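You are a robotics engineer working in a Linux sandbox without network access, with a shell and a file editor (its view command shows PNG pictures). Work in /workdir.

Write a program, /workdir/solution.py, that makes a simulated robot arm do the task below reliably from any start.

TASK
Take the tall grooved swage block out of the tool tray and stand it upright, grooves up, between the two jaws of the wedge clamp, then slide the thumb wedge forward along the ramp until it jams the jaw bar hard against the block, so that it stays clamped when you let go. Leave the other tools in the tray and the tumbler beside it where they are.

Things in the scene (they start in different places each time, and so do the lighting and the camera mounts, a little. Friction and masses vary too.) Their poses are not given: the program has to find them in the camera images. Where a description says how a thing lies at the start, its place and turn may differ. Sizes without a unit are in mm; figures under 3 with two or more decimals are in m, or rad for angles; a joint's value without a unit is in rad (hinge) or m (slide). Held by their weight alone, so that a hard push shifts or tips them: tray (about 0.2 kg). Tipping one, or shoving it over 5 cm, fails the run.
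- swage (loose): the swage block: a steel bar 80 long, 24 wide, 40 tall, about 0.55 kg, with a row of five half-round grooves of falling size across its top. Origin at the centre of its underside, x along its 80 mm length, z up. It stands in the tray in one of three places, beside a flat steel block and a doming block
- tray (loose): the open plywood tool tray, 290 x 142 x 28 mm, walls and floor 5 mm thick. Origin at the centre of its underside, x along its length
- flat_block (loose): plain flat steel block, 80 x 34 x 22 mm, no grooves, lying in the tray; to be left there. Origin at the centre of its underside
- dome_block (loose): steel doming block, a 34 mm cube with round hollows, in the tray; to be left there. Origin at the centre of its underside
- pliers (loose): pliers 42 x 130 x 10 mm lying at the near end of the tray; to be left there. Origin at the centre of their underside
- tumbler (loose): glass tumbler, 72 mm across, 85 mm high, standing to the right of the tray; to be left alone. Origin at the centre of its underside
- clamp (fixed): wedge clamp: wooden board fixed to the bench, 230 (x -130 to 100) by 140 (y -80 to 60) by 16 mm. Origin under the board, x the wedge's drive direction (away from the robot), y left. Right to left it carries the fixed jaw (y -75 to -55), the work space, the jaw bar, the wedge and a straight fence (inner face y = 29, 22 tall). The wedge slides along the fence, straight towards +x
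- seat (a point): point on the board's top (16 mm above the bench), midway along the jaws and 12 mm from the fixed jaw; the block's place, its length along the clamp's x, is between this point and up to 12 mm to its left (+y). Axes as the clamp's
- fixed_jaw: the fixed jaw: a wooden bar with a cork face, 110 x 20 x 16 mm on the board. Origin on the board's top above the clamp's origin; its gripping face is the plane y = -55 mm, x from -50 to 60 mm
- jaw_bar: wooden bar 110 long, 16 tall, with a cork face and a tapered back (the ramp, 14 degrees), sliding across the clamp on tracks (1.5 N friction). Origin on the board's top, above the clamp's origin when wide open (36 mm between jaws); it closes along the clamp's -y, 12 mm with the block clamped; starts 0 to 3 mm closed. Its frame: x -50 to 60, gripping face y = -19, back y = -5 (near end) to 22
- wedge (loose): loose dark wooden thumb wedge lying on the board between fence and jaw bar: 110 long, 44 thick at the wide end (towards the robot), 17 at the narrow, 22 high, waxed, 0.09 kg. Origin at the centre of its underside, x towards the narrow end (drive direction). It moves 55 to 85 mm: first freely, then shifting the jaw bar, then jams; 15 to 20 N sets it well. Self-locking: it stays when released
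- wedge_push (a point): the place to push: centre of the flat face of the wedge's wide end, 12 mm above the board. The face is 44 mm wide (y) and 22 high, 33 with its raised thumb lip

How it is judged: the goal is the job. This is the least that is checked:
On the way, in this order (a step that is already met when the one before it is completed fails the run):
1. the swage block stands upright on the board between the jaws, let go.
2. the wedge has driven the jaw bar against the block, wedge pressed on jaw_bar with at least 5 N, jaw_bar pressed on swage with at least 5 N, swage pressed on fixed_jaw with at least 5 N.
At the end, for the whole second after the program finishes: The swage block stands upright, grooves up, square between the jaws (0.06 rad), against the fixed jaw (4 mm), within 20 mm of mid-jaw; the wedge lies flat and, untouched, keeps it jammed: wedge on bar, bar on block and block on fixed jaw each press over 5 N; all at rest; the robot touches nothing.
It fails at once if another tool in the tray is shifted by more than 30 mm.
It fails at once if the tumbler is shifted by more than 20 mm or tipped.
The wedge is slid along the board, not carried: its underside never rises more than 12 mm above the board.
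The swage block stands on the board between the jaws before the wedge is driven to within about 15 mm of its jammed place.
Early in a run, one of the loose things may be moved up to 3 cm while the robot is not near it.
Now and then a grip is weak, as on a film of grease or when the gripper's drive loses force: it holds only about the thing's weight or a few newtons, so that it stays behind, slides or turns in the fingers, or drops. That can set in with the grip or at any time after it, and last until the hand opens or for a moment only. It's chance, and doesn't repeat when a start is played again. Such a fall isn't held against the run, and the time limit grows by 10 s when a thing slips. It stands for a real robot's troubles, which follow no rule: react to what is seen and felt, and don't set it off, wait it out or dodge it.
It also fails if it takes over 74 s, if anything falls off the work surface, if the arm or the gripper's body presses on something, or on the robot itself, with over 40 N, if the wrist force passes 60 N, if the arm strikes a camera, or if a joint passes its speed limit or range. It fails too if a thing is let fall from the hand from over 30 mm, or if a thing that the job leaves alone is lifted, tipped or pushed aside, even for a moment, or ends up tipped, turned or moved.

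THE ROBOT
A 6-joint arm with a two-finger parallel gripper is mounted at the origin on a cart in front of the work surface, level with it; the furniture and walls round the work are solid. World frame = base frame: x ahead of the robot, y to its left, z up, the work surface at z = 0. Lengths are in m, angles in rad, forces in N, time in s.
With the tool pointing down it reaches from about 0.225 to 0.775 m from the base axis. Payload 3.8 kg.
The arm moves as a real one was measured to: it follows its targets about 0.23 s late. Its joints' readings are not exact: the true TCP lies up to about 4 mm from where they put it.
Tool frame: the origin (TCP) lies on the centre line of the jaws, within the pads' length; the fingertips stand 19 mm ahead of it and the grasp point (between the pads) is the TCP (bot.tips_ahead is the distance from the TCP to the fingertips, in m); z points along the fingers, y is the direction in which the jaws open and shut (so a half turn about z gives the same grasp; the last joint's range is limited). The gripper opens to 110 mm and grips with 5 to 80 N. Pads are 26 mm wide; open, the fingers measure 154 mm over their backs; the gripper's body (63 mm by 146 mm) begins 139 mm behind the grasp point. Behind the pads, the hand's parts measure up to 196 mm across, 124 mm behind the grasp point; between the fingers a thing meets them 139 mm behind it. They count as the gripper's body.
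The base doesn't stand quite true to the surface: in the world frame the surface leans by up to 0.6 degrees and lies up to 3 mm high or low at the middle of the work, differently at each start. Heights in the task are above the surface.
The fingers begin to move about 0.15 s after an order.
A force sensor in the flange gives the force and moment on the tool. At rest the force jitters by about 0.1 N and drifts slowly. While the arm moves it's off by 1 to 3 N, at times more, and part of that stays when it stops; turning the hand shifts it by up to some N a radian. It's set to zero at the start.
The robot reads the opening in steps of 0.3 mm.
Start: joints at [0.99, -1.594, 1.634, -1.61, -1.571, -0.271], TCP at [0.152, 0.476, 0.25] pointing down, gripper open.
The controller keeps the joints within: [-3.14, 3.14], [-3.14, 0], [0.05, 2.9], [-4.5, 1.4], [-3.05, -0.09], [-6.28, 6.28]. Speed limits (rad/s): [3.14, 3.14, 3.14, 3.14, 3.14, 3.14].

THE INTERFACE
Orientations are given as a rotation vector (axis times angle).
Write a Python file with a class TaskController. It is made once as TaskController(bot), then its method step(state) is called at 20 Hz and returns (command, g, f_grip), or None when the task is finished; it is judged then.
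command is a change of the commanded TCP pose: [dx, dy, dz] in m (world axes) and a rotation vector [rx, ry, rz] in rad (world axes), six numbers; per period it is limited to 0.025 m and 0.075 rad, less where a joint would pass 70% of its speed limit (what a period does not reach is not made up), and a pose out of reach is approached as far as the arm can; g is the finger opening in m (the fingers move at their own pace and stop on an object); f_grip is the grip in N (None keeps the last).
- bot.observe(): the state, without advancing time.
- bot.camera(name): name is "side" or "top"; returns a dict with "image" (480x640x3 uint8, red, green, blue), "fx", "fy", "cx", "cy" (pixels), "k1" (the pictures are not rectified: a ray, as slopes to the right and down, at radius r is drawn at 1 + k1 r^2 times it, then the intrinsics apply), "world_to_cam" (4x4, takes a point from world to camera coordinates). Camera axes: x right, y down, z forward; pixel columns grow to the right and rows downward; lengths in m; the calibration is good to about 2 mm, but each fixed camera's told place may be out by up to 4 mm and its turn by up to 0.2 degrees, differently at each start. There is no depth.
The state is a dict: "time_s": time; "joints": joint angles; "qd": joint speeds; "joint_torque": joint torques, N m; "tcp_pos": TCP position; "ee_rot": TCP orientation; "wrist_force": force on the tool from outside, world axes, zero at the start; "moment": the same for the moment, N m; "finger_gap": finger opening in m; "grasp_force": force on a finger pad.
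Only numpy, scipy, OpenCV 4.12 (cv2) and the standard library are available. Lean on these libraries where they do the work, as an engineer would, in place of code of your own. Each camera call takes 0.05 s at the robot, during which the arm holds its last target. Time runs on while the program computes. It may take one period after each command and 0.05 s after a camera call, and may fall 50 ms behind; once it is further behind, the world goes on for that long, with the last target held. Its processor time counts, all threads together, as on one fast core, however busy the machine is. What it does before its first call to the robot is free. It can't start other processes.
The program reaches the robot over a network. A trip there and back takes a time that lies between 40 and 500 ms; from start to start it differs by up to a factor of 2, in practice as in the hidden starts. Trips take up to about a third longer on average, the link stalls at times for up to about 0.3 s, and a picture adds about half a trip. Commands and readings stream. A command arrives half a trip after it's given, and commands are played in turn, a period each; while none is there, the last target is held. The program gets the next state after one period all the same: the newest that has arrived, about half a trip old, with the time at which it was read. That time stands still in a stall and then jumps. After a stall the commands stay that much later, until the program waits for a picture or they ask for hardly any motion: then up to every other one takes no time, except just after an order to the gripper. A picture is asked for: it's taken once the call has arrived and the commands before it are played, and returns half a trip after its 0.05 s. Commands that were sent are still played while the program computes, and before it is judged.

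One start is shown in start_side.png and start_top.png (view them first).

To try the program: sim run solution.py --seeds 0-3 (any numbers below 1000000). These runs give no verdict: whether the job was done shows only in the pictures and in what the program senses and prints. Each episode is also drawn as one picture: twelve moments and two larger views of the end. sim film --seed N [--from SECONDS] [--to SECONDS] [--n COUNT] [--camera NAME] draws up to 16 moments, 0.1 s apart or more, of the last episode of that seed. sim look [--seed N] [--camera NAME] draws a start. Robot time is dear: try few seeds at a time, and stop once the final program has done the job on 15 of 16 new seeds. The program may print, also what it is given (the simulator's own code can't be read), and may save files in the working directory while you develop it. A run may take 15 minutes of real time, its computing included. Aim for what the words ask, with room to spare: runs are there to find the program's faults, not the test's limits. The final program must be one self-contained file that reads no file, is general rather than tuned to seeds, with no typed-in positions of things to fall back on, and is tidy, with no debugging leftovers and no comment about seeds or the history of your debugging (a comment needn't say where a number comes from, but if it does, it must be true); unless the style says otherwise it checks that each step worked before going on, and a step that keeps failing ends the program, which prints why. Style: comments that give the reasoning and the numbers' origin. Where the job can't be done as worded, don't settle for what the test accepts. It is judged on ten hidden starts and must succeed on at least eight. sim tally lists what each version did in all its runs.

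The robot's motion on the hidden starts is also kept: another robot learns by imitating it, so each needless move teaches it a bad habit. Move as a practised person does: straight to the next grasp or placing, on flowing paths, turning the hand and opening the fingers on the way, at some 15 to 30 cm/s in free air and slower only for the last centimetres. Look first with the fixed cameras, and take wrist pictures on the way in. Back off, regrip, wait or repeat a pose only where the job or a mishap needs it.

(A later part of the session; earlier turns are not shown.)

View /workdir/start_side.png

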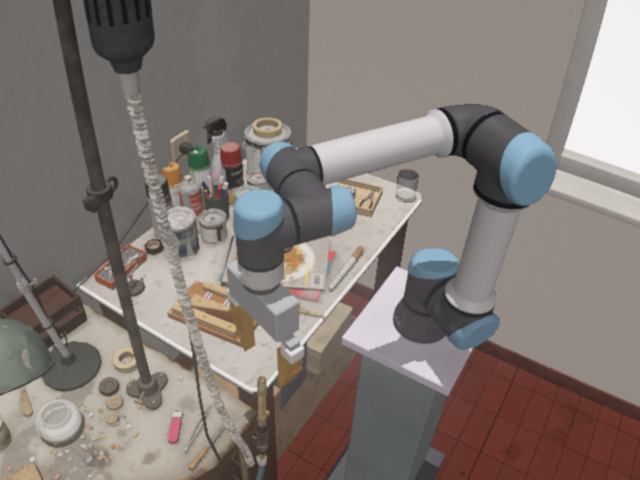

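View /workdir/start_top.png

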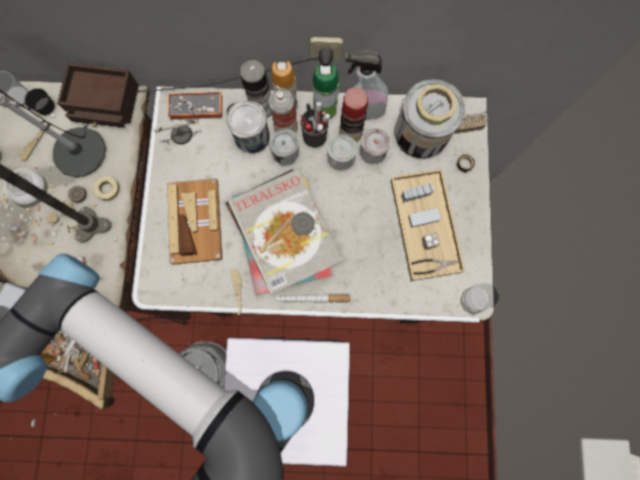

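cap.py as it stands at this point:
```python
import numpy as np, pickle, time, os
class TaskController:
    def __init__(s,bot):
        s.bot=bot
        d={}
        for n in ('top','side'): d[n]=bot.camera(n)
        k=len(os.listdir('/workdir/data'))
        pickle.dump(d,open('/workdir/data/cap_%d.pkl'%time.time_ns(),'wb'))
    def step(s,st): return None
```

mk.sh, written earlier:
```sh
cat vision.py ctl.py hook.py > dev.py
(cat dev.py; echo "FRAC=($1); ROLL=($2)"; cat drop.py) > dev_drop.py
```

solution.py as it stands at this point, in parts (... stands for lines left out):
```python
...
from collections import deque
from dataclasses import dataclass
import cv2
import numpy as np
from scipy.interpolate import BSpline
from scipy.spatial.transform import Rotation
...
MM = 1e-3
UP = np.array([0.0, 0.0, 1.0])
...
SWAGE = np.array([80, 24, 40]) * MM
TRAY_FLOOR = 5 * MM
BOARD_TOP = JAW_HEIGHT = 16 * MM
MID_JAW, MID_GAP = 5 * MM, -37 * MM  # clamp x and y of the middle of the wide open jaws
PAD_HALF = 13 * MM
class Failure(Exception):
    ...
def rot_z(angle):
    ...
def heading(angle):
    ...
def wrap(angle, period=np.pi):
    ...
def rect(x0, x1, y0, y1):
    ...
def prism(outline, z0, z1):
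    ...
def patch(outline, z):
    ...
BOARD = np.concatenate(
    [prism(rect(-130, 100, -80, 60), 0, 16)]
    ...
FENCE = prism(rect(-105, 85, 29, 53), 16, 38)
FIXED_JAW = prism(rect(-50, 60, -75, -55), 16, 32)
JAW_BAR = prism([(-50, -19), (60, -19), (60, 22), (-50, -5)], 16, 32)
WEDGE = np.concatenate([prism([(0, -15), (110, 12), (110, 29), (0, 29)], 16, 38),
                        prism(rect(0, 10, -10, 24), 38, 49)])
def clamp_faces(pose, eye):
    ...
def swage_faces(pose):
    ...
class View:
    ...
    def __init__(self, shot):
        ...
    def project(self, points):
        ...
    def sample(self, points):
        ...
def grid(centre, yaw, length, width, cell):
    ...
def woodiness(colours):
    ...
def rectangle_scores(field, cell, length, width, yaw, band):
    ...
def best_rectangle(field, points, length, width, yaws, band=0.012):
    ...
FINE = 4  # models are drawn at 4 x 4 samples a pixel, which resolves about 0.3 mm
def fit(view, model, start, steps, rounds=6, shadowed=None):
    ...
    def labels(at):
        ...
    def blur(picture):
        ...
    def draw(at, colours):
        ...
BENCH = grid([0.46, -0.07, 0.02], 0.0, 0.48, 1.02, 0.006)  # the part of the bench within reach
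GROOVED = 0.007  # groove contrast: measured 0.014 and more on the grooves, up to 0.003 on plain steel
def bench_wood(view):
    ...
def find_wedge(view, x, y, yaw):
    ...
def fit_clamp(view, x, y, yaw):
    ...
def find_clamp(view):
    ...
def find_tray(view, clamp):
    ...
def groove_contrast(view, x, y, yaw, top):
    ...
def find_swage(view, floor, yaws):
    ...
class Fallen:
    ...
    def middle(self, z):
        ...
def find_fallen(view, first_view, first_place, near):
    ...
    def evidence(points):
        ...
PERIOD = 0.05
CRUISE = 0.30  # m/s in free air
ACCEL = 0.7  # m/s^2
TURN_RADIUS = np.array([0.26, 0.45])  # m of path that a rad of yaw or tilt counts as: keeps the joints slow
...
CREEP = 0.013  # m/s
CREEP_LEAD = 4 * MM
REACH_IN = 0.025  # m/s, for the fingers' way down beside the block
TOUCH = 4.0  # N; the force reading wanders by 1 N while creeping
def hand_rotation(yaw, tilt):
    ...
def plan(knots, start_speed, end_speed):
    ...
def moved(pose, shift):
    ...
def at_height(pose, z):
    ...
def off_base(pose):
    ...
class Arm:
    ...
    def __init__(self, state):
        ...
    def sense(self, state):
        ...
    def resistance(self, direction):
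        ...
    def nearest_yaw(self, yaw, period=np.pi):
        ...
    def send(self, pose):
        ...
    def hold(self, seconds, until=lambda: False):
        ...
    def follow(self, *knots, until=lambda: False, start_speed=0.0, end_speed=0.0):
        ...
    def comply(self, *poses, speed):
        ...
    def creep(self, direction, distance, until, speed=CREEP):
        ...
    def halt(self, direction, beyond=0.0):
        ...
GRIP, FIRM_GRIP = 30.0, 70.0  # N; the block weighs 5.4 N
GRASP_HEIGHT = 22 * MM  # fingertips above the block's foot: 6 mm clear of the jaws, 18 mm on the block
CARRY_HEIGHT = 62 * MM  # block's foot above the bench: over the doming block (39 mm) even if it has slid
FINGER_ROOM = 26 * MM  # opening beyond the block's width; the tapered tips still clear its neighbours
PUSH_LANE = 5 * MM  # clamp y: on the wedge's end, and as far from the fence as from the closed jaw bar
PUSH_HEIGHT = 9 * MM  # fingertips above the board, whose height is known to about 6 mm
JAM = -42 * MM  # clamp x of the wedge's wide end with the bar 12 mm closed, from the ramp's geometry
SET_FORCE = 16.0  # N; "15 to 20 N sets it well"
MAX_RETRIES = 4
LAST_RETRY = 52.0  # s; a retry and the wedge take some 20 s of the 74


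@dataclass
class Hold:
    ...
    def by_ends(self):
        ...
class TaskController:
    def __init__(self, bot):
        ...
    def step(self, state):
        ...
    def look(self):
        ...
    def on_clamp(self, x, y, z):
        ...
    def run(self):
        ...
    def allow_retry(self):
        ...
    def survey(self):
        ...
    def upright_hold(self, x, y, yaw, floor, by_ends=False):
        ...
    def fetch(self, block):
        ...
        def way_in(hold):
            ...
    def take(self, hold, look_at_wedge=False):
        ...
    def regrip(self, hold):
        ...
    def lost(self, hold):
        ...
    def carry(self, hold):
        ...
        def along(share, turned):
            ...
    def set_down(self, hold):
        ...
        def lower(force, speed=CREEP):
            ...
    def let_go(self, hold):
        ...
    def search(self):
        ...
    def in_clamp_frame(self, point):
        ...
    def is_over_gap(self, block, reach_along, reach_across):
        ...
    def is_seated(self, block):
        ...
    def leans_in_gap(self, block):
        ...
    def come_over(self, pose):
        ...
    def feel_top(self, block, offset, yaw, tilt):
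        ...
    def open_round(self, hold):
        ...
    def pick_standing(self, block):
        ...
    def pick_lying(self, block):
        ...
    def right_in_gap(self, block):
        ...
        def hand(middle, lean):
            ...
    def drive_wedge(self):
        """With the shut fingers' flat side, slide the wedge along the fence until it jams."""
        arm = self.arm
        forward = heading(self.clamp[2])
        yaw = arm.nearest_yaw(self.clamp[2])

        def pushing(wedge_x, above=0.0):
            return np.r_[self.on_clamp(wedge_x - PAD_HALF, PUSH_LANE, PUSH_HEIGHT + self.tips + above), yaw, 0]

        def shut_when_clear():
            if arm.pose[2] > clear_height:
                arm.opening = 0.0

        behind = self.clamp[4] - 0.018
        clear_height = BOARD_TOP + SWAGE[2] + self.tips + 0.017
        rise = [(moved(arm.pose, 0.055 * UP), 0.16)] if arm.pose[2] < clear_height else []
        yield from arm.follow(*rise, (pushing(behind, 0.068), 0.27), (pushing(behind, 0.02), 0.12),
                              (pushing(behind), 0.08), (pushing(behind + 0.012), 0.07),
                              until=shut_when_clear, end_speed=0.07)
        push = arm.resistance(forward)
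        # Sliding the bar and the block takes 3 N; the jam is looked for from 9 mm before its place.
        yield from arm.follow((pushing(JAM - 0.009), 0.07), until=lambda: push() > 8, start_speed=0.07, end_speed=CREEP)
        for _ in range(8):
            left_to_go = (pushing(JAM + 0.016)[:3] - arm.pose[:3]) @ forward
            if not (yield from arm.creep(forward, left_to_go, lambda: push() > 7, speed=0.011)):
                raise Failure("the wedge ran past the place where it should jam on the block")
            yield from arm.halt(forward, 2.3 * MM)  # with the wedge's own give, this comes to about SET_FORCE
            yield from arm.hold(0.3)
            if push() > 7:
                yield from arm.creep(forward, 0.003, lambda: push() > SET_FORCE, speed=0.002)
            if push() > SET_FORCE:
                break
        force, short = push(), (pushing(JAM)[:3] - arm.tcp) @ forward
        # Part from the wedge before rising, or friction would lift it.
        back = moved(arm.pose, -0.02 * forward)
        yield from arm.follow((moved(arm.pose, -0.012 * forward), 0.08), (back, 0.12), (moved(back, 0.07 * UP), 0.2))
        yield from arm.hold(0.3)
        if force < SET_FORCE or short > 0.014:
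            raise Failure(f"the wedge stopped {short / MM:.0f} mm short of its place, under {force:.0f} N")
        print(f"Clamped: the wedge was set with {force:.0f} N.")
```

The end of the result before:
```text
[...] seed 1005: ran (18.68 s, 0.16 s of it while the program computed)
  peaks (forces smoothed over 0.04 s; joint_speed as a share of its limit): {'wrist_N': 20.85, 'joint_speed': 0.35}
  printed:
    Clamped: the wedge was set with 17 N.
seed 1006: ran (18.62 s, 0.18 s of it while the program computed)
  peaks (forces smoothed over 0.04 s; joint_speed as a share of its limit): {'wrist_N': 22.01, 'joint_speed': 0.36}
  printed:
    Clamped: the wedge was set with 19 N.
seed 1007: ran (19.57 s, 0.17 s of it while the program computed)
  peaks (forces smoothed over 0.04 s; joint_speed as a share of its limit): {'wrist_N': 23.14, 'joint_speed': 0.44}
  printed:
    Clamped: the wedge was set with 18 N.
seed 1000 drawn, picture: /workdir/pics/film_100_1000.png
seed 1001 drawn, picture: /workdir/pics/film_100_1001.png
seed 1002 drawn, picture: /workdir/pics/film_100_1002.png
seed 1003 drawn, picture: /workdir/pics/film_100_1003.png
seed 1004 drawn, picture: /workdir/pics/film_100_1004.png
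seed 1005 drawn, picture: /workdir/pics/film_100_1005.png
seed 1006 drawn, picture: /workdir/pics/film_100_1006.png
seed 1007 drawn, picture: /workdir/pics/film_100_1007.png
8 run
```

```bash
cd /workdir; sh mk.sh 0,1 0,0; (cat dev.py; cat <<'E'
_B3=TaskController
class TaskController(_B3):
    def run(s):
        yield from super().run()
        a=s.arm; f=heading(s.clamp[2]); yaw=a.pose[3]
        P=lambda x,z: np.r_[s.on_clamp(x,-.043,z+s.tips),yaw,0]
        yield from a.follow((P(-.062,.06),.1),(P(-.062,.025),.05)); yield from a.hold(1.0)
        push=a.resistance(f)
        for i in range(150):
            yield a.send(moved(a.pose,f*(.0004 if push()<1.5 else .00012)))
            if push()>2 and i%4==0: print('probe %.1f mm %.1f N'%(s.in_clamp_frame(a.tcp)[0]*1e3,push()))
            if push()>30: break
        yield from a.follow((P(-.07,.025),.05))
E
) > f5.py; sim run f5.py --seeds 45-46 | grep -e probe -e seed -e done
cat > ends.py <<'E'
import cv2,glob,sys,numpy as np
L=[]
for s in sys.argv[1:]:
    im=cv2.imread(sorted(glob.glob('pics/film_*_%s.png'%s))[-1])
    L.append(np.hstack([cv2.resize(im[935:1035,780:900],None,fx=4,fy=4,interpolation=cv2.INTER_CUBIC),cv2.resize(im[810:985,320:490],(400,400),interpolation=cv2.INTER_CUBIC)]))
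cv2.imwrite('pics/a.png',np.vstack([np.hstack(L[i:i+2]) for i in range(0,len(L),2)]))
E
python3 ends.py $(seq 1000 1007)
```

View /workdir/pics/a.png

```text
seed 45: ran (30.08 s, 0.33 s of it while the program computed)
    16.95 done 18.7 1.9
    probe -48.4 mm 4.2 N
    probe -47.7 mm 10.3 N
    probe -46.7 mm 10.1 N
    probe -46.1 mm 10.4 N
    probe -45.6 mm 10.5 N
    probe -45.1 mm 10.6 N
    probe -44.6 mm 10.8 N
    probe -44.1 mm 10.9 N
    probe -43.6 mm 10.8 N
    probe -43.2 mm 10.6 N
    probe -42.7 mm 10.5 N
    probe -42.2 mm 10.5 N
    probe -41.7 mm 10.2 N
    probe -41.2 mm 9.7 N
    probe -40.8 mm 10.1 N
    probe -40.3 mm 10.2 N
    probe -39.8 mm 10.7 N
    probe -39.3 mm 10.0 N
    probe -38.8 mm 9.9 N
    probe -38.4 mm 10.2 N
    probe -37.9 mm 10.3 N
    probe -37.4 mm 10.6 N
    probe -36.9 mm 10.6 N
    probe -36.4 mm 10.3 N
    probe -36.0 mm 10.5 N
    probe -35.5 mm 10.3 N
    probe -35.0 mm 10.2 N
    probe -34.5 mm 9.9 N
seed 46: ran (29.88 s, 0.28 s of it while the program computed)
    16.76 done 17.2 -2.0
    probe -48.7 mm 8.9 N
    probe -47.7 mm 8.5 N
    probe -47.1 mm 8.9 N
    probe -46.6 mm 8.7 N
    probe -46.1 mm 9.3 N
    probe -45.6 mm 9.4 N
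    probe -45.2 mm 9.1 N
    probe -44.7 mm 9.2 N
    probe -44.2 mm 9.0 N
    probe -43.7 mm 8.9 N
    probe -43.2 mm 9.5 N
    probe -42.8 mm 9.5 N
    probe -42.3 mm 9.2 N
    probe -41.8 mm 9.0 N
    probe -41.3 mm 8.8 N
    probe -40.8 mm 8.7 N
    probe -40.4 mm 9.0 N
    probe -39.9 mm 9.0 N
    probe -39.4 mm 9.2 N
    probe -38.9 mm 9.1 N
    probe -38.4 mm 8.9 N
    probe -38.0 mm 9.0 N
    probe -37.5 mm 9.3 N
    probe -37.0 mm 9.2 N
    probe -36.5 mm 9.3 N
    probe -36.0 mm 9.4 N
    probe -35.6 mm 9.3 N
    probe -35.1 mm 9.2 N
seed 45 drawn, picture: /workdir/pics/film_102_45.png
seed 46 drawn, picture: /workdir/pics/film_102_46.png
```

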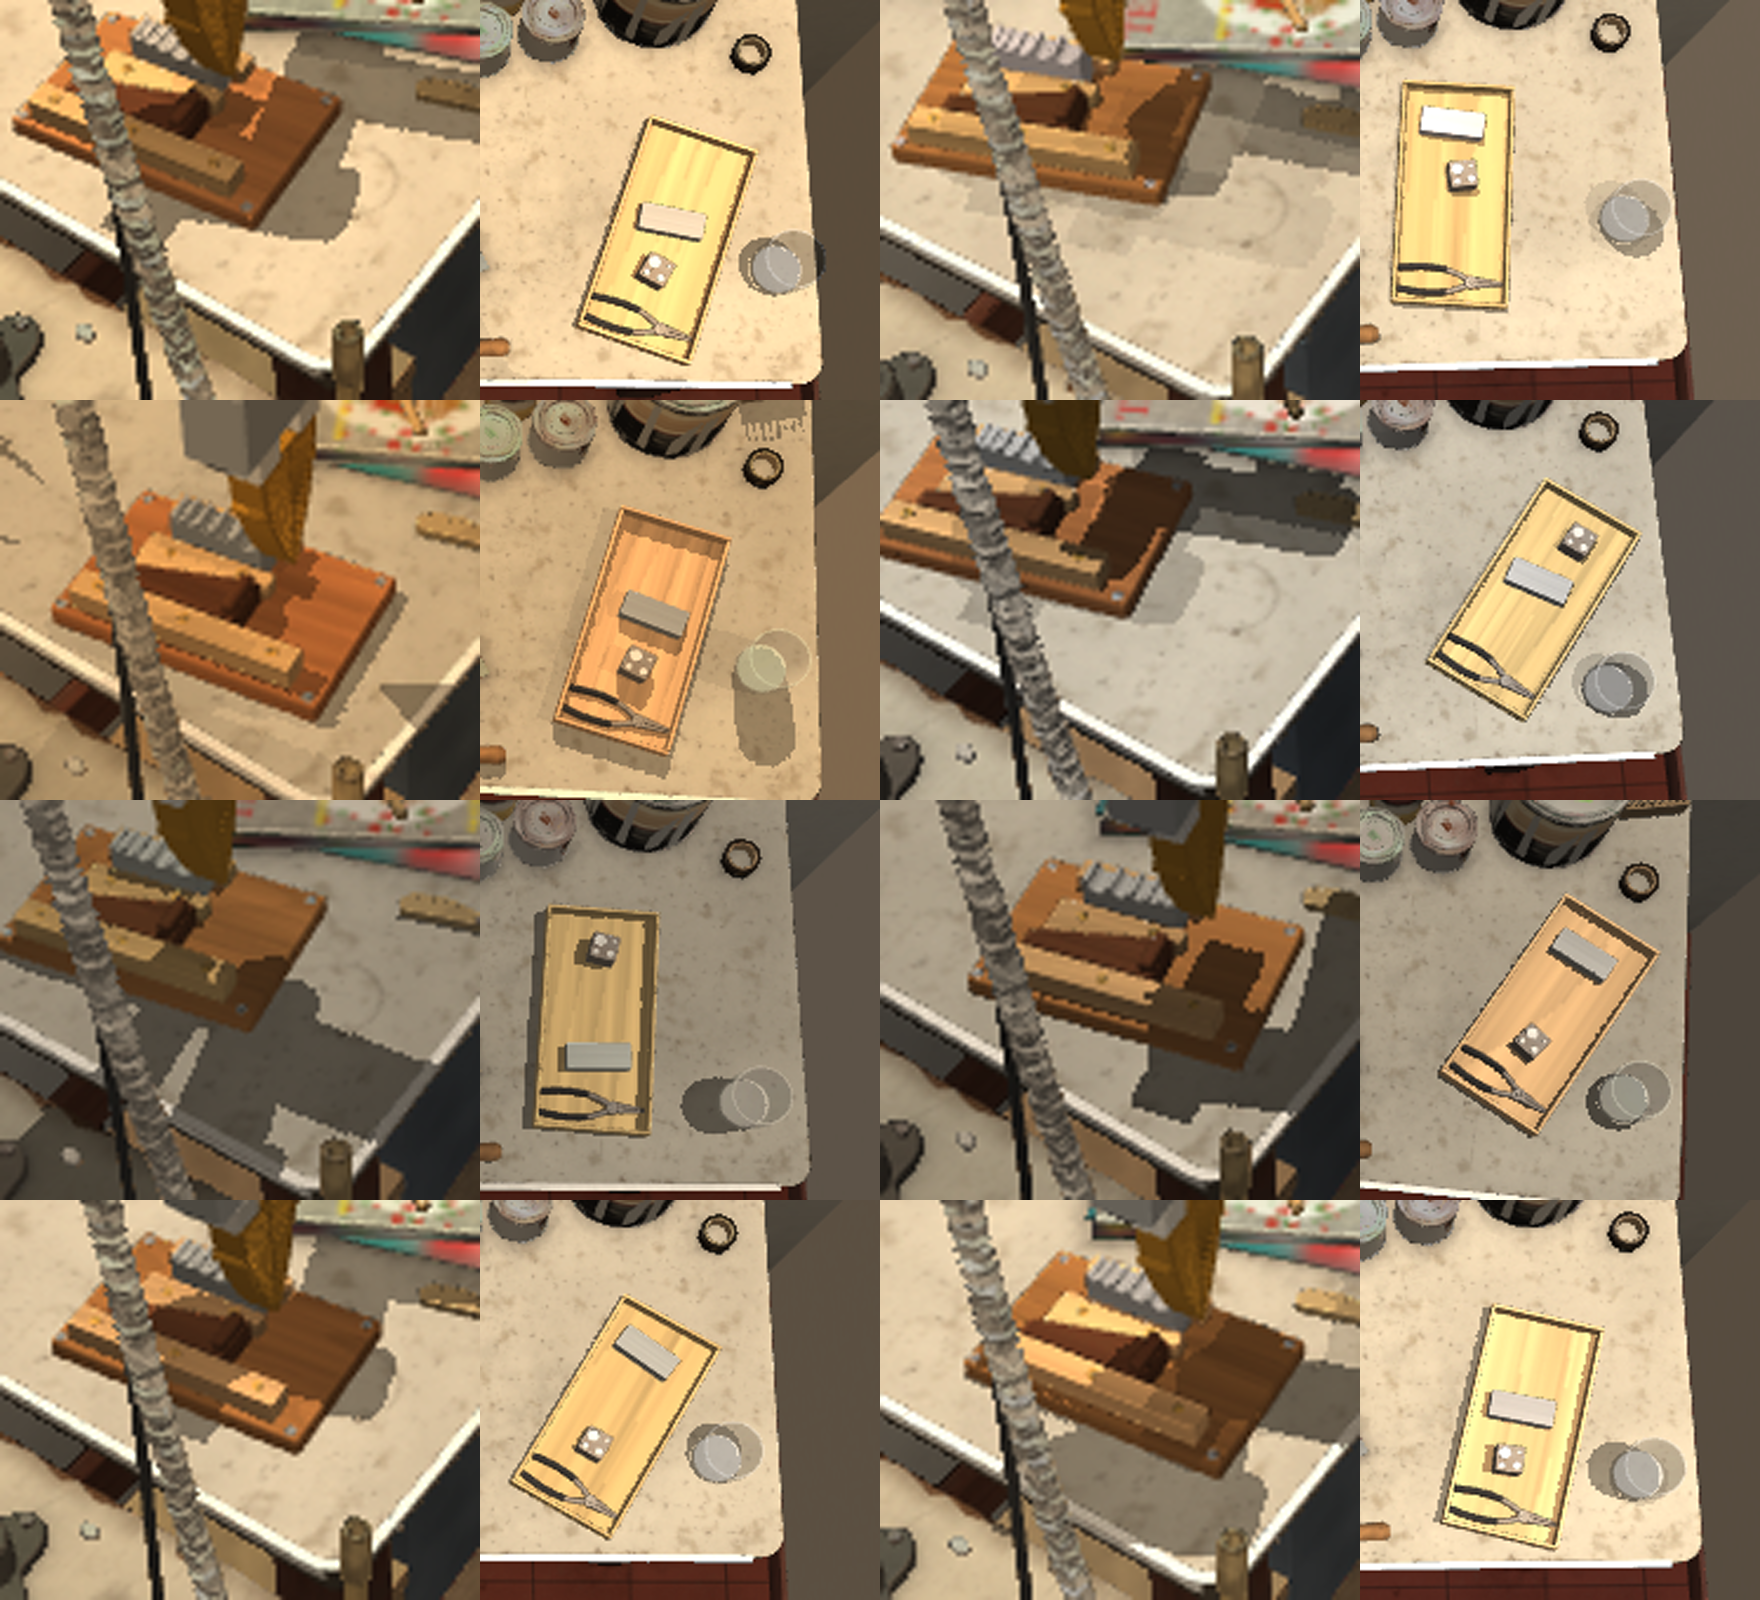

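```bash
cd /workdir; python3 - <<'E'
def rep(a,b):
    global s
    assert s.count(a)==1,a
    s=s.replace(a,b)
s=open('ctl.py').read()
rep('''            yield from arm.halt(forward, 2.3 * MM)  # with the wedge's own give, this comes to about SET_FORCE
            yield from arm.hold(0.3)
            self.mark('set', round(push(),1))
            if push() > 7:
                yield from arm.creep(forward, 0.003, lambda: push() > SET_FORCE, speed=0.002)
            if push() > SET_FORCE:
                break
''','''            yield from arm.halt(forward, 2.3 * MM)  # with the wedge's own give, this comes to some 16 N
            yield from arm.hold(0.2)
            self.mark('set', round(push(),1), round(press(),1))
            if (yield from self.set_wedge(forward, push, press)):
                break
''')
rep("        push = arm.resistance(forward)\n","        push, press = arm.resistance(forward), arm.resistance(-UP)\n")
rep("        force, short = push()","        self.mark('press',round(press(),1))\n        force, short = push()")
rep("        if force < SET_FORCE or","        if force < 15 or")
rep("SET_FORCE = 16.0  # N; \"15 to 20 N sets it well\"","SET_FORCE = 19.5  # N; the upper end of the task sheet's 15 to 20")
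s+='''
    def set_wedge(self, forward, push, press):
        """Bring the push on the jammed wedge up to SET_FORCE; False if the wedge gives way instead.

        The arm sags as it pushes and presses the wedge down with half the push, which would be
        lost to friction on the board, so the hand is raised until that force is gone.
        """
        arm = self.arm
        for _ in range(round(2.5 / PERIOD)):
            if push() > SET_FORCE - 1 and press() < 2.5:
                return True
            if push() < 7:
                break
            shift = 0.02 * (SET_FORCE - push()) * forward + 0.015 * press() * UP  # mm per N and period
            yield arm.send(moved(arm.pose, shift * MM))
        return False
'''
open('ctl.py','w').write(s)
E
sh mk.sh 0,1 0,0; (cat dev.py; cat <<'E'
_B3=TaskController
class TaskController(_B3):
    def let_go(s,h):
        a=s.arm; f=heading(s.clamp[2]); l=heading(s.clamp[2]+np.pi/2)
        yield from a.halt(-UP,-.002); yield from a.hold(.6); p0=a.pose
        N=a.resistance(-l); T=a.resistance(f)
        yield from a.creep(-l,.015,lambda:N()>3,.006); yield from a.hold(.4)
        for i in range(30):
            yield a.send(moved(a.pose,f*.0003))
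            if i>12 and i%4==0: print('probe cork N %.1f T %.1f'%(N(),T()))
        yield from a.follow((moved(p0,-.0015*UP),.03)); yield from a.hold(.3)
        yield from super().let_go(h)
    def run(s):
        yield from super().run()
        a=s.arm; f=heading(s.clamp[2]); yaw=a.pose[3]
        P=lambda x,z: np.r_[s.on_clamp(x,-.043,z+s.tips),yaw,0]
        yield from a.follow((P(-.062,.06),.1),(P(-.062,.025),.05)); yield from a.hold(1.0)
        push=a.resistance(f); pz=a.resistance(-UP)
        for i in range(75):
            yield a.send(moved(a.pose,f*(.0004 if push()<1.5 else .00012)))
            if push()>2 and i%6==0: print('probe %.1f mm %.1f N, down %.1f'%(s.in_clamp_frame(a.tcp)[0]*1e3,push(),pz()))
            if push()>30: break
        yield from a.follow((P(-.07,.025),.05))
E
) > f5.py; sim run f5.py --seeds 45-46 | grep -e probe -e seed -e done -e set -e jam -e press -e run_ -e peaks
```

```text
seed 45: ran (30.89 s, 0.32 s of it while the program computed)
  peaks (forces smoothed over 0.04 s; joint_speed as a share of its limit): {'wrist_N': 22.32, 'joint_speed': 0.31}
    probe cork N 10.0 T 2.8
    probe cork N 10.3 T 3.0
    probe cork N 10.2 T 2.7
    probe cork N 9.6 T 2.8
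    20.50 jam 8.6
    20.75 set 19.8 10.8
    21.75 press 1.8
    21.75 done 18.7 1.8
    Clamped: the wedge was set with 19 N.
    probe -48.4 mm 12.1 N, down 4.7
    probe -47.2 mm 12.2 N, down 4.8
    probe -46.4 mm 11.7 N, down 5.1
    probe -45.7 mm 11.8 N, down 4.6
    probe -45.0 mm 11.8 N, down 4.8
    probe -44.2 mm 11.8 N, down 4.7
    /workdir/data/run_15999954024.pkl
seed 46: ran (33.77 s, 0.28 s of it while the program computed)
  peaks (forces smoothed over 0.04 s; joint_speed as a share of its limit): {'wrist_N': 19.24, 'joint_speed': 0.29}
    probe cork N 7.8 T 1.9
    probe cork N 7.2 T 1.8
    probe cork N 8.1 T 2.2
    probe cork N 8.1 T 2.2
    23.12 jam 9.1
    23.37 set 17.6 7.5
    24.67 press 0.7
    24.67 done 18.8 -3.4
    Clamped: the wedge was set with 19 N.
    probe -48.1 mm 7.6 N, down 1.6
    probe -47.3 mm 9.8 N, down 1.9
    probe -46.6 mm 9.5 N, down 2.1
    probe -45.8 mm 9.5 N, down 2.2
    probe -45.1 mm 10.0 N, down 2.6
    probe -44.4 mm 9.9 N, down 1.9
    /workdir/data/run_16008124050.pkl
seed 45 drawn, picture: /workdir/pics/film_104_45.png
seed 46 drawn, picture: /workdir/pics/film_104_46.png
```

```bash
cd /workdir; sim run solution.py --seeds 1008-1015 | grep -v drawn; python3 ends.py $(seq 1008 1015); sim tally | tail -30
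```

View /workdir/pics/a.png

```text
seed 1008: ran (17.67 s, 0.19 s of it while the program computed)
  peaks (forces smoothed over 0.04 s; joint_speed as a share of its limit): {'wrist_N': 24.91, 'joint_speed': 0.32}
  printed:
    Clamped: the wedge was set with 21 N.
seed 1009: ran (18.25 s, 0.18 s of it while the program computed)
  peaks (forces smoothed over 0.04 s; joint_speed as a share of its limit): {'wrist_N': 23.0, 'joint_speed': 0.32}
  printed:
    Clamped: the wedge was set with 18 N.
seed 1010: ran (1.67 s, 0.22 s of it while the program computed)
  peaks (forces smoothed over 0.04 s; joint_speed as a share of its limit): {'wrist_N': 0.03, 'joint_speed': 0.0}
  printed:
    Stopped: no grooved block is to be seen in the tray
seed 1011: ran (18.04 s, 0.17 s of it while the program computed)
  peaks (forces smoothed over 0.04 s; joint_speed as a share of its limit): {'wrist_N': 23.67, 'joint_speed': 0.44}
  printed:
    Clamped: the wedge was set with 19 N.
seed 1012: ran (18.96 s, 0.19 s of it while the program computed)
  peaks (forces smoothed over 0.04 s; joint_speed as a share of its limit): {'wrist_N': 22.72, 'joint_speed': 0.38}
  printed:
    Clamped: the wedge was set with 19 N.
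seed 1013: ran (18.35 s, 0.17 s of it while the program computed)
  peaks (forces smoothed over 0.04 s; joint_speed as a share of its limit): {'wrist_N': 19.47, 'joint_speed': 0.47}
  printed:
    Clamped: the wedge was set with 16 N.
seed 1014: ran (19.12 s, 0.26 s of it while the program computed)
  peaks (forces smoothed over 0.04 s; joint_speed as a share of its limit): {'wrist_N': 20.56, 'joint_speed': 0.41}
  printed:
    Clamped: the wedge was set with 17 N.
seed 1015: ran (22.41 s, 0.17 s of it while the program computed)
  peaks (forces smoothed over 0.04 s; joint_speed as a share of its limit): {'wrist_N': 22.87, 'joint_speed': 0.33}
  printed:
    Clamped: the wedge was set with 19 N.
8 run
versions 1-10: 75 runs
version 11, f1.py: 1 runs, on seeds 32; peak wrist force 54 N, highest fall 1 mm, largest shift of a thing to be left alone 0 mm
version 12, f2.py: 1 runs, on seeds 33; peak wrist force 19 N, highest fall 0 mm, largest shift of a thing to be left alone 0 mm
version 13, f3.py: 1 runs, on seeds 34; peak wrist force 21 N, highest fall 0 mm, largest shift of a thing to be left alone 0 mm
version 14, f4.py: 1 runs, on seeds 35; peak wrist force 25 N, highest fall 3 mm, largest shift of a thing to be left alone 0 mm
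version 15, dev_drop.py: 2 runs, on seeds 36-37; peak wrist force 26 N, highest fall 18 mm, largest shift of a thing to be left alone 0 mm
version 16, dev_drop.py: 3 runs, on seeds 38-40; peak wrist force 24 N, highest fall 25 mm, largest shift of a thing to be left alone 0 mm
version 17, dev_drop.py: 6 runs, on seeds 38-43; peak wrist force 30 N, highest fall 23 mm, largest shift of a thing to be left alone 0 mm
version 18, dev_drop.py: 1 runs, on seeds 42; peak wrist force 18 N, highest fall 16 mm, largest shift of a thing to be left alone 0 mm
version 19, dev.py: 1 runs, on seeds 44; peak wrist force 22 N, highest fall 0 mm, largest shift of a thing to be left alone 0 mm
version 20, solution.py as it stands: 16 runs, on seeds 1000-1015; peak wrist force 25 N, highest fall 0 mm, largest shift of a thing to be left alone 0 mm
version 21, f5.py: 2 runs, on seeds 45-46; peak wrist force 22 N, highest fall 0 mm, largest shift of a thing to be left alone 0 mm
version 22, f5.py: 2 runs, on seeds 45-46; peak wrist force 22 N, highest fall 0 mm, largest shift of a thing to be left alone 0 mm
Traceback (most recent call last):
  File "/workdir/ends.py", line 4, in <module>
    im=cv2.imread(sorted(glob.glob('pics/film_*_%s.png'%s))[-1])
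                  ~~~~~~~~~~~~~~~~~~~~~~~~~~~~~~~~~~~~~~~~~^^^^
IndexError: list index out of range
```

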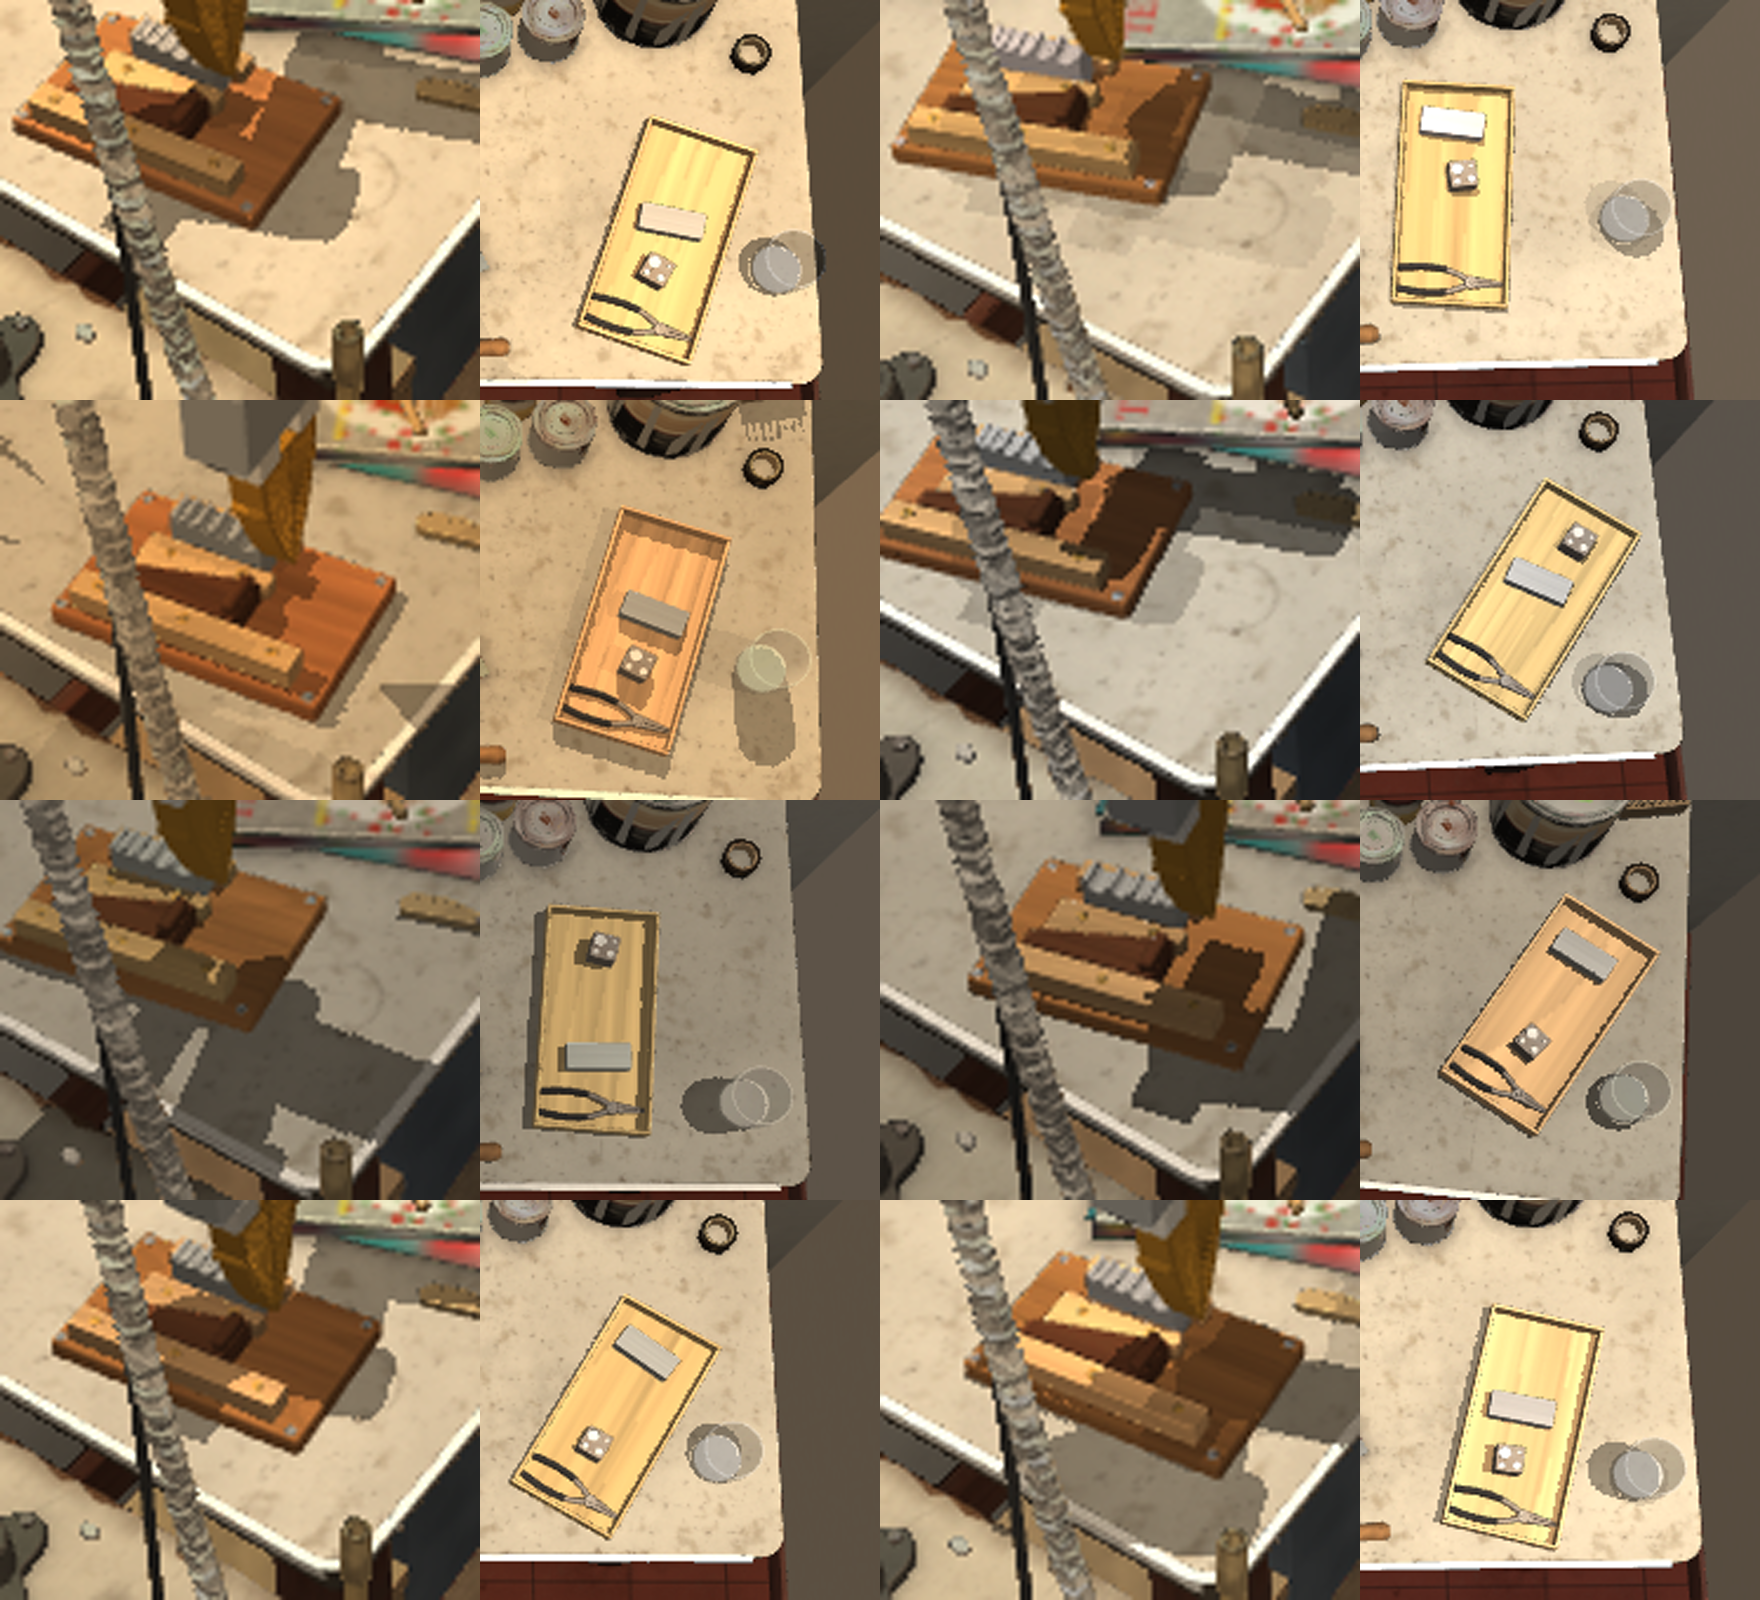

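```bash
cd /workdir; mkdir -p caps; mv data/cap_* caps/; sim run cap.py --seeds 1010 | tail -1; cat > t6.py <<'E'
from solution import *
import solution as S, glob,pickle
d=pickle.load(open(sorted(glob.glob('data/cap_*'))[0],'rb')); v=View(d['top'])
c,q=find_clamp(v); ce,yaw=find_tray(v,c); print(c,q,ce,yaw)
of=S.fit
def f(*a,**k):
    r=of(*a,**k); print(r,groove_contrast(v,*r[0],.045),groove_contrast(v,*a[2],.045)); return r
S.fit=f
fl=grid(ce + 0.005 * UP, yaw, 0.28, 0.126, 0.003)
print(find_swage(v,fl,yaw + np.radians(np.arange(0, 180, 7.5))))
w=bench_wood(v)
im=d['top']['image'][140:340,320:520]
cv2.imwrite('pics/a.png',np.vstack([np.hstack([cv2.resize(im[...,::-1],None,fx=4,fy=4,interpolation=cv2.INTER_CUBIC),cv2.resize(cv2.merge([(w[::-1,::-1]*900+50).clip(0,255).astype(np.uint8)]*3),(1000,800))])]))
E
python3 t6.py
```

View /workdir/pics/a.png

```text
1 run
[ 0.48842664  0.30986343  0.34264216  0.00222076 -0.10951703 -0.00082824] 0.98464143 [0.4  0.05 0.02] -1.0471975511965976
(array([0.34649508, 0.04509811, 1.80850583]), np.float32(0.25466377)) 0.011505851 0.035556246
(array([ 0.38357955, -0.05386273, -0.74719755]), np.float32(0.5142082)) 0.004558982 0.03688879
(array([ 0.4508145 , -0.04317086,  1.50942945]), np.float32(0.09121543)) 0.022549381 0.0132202
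None
```

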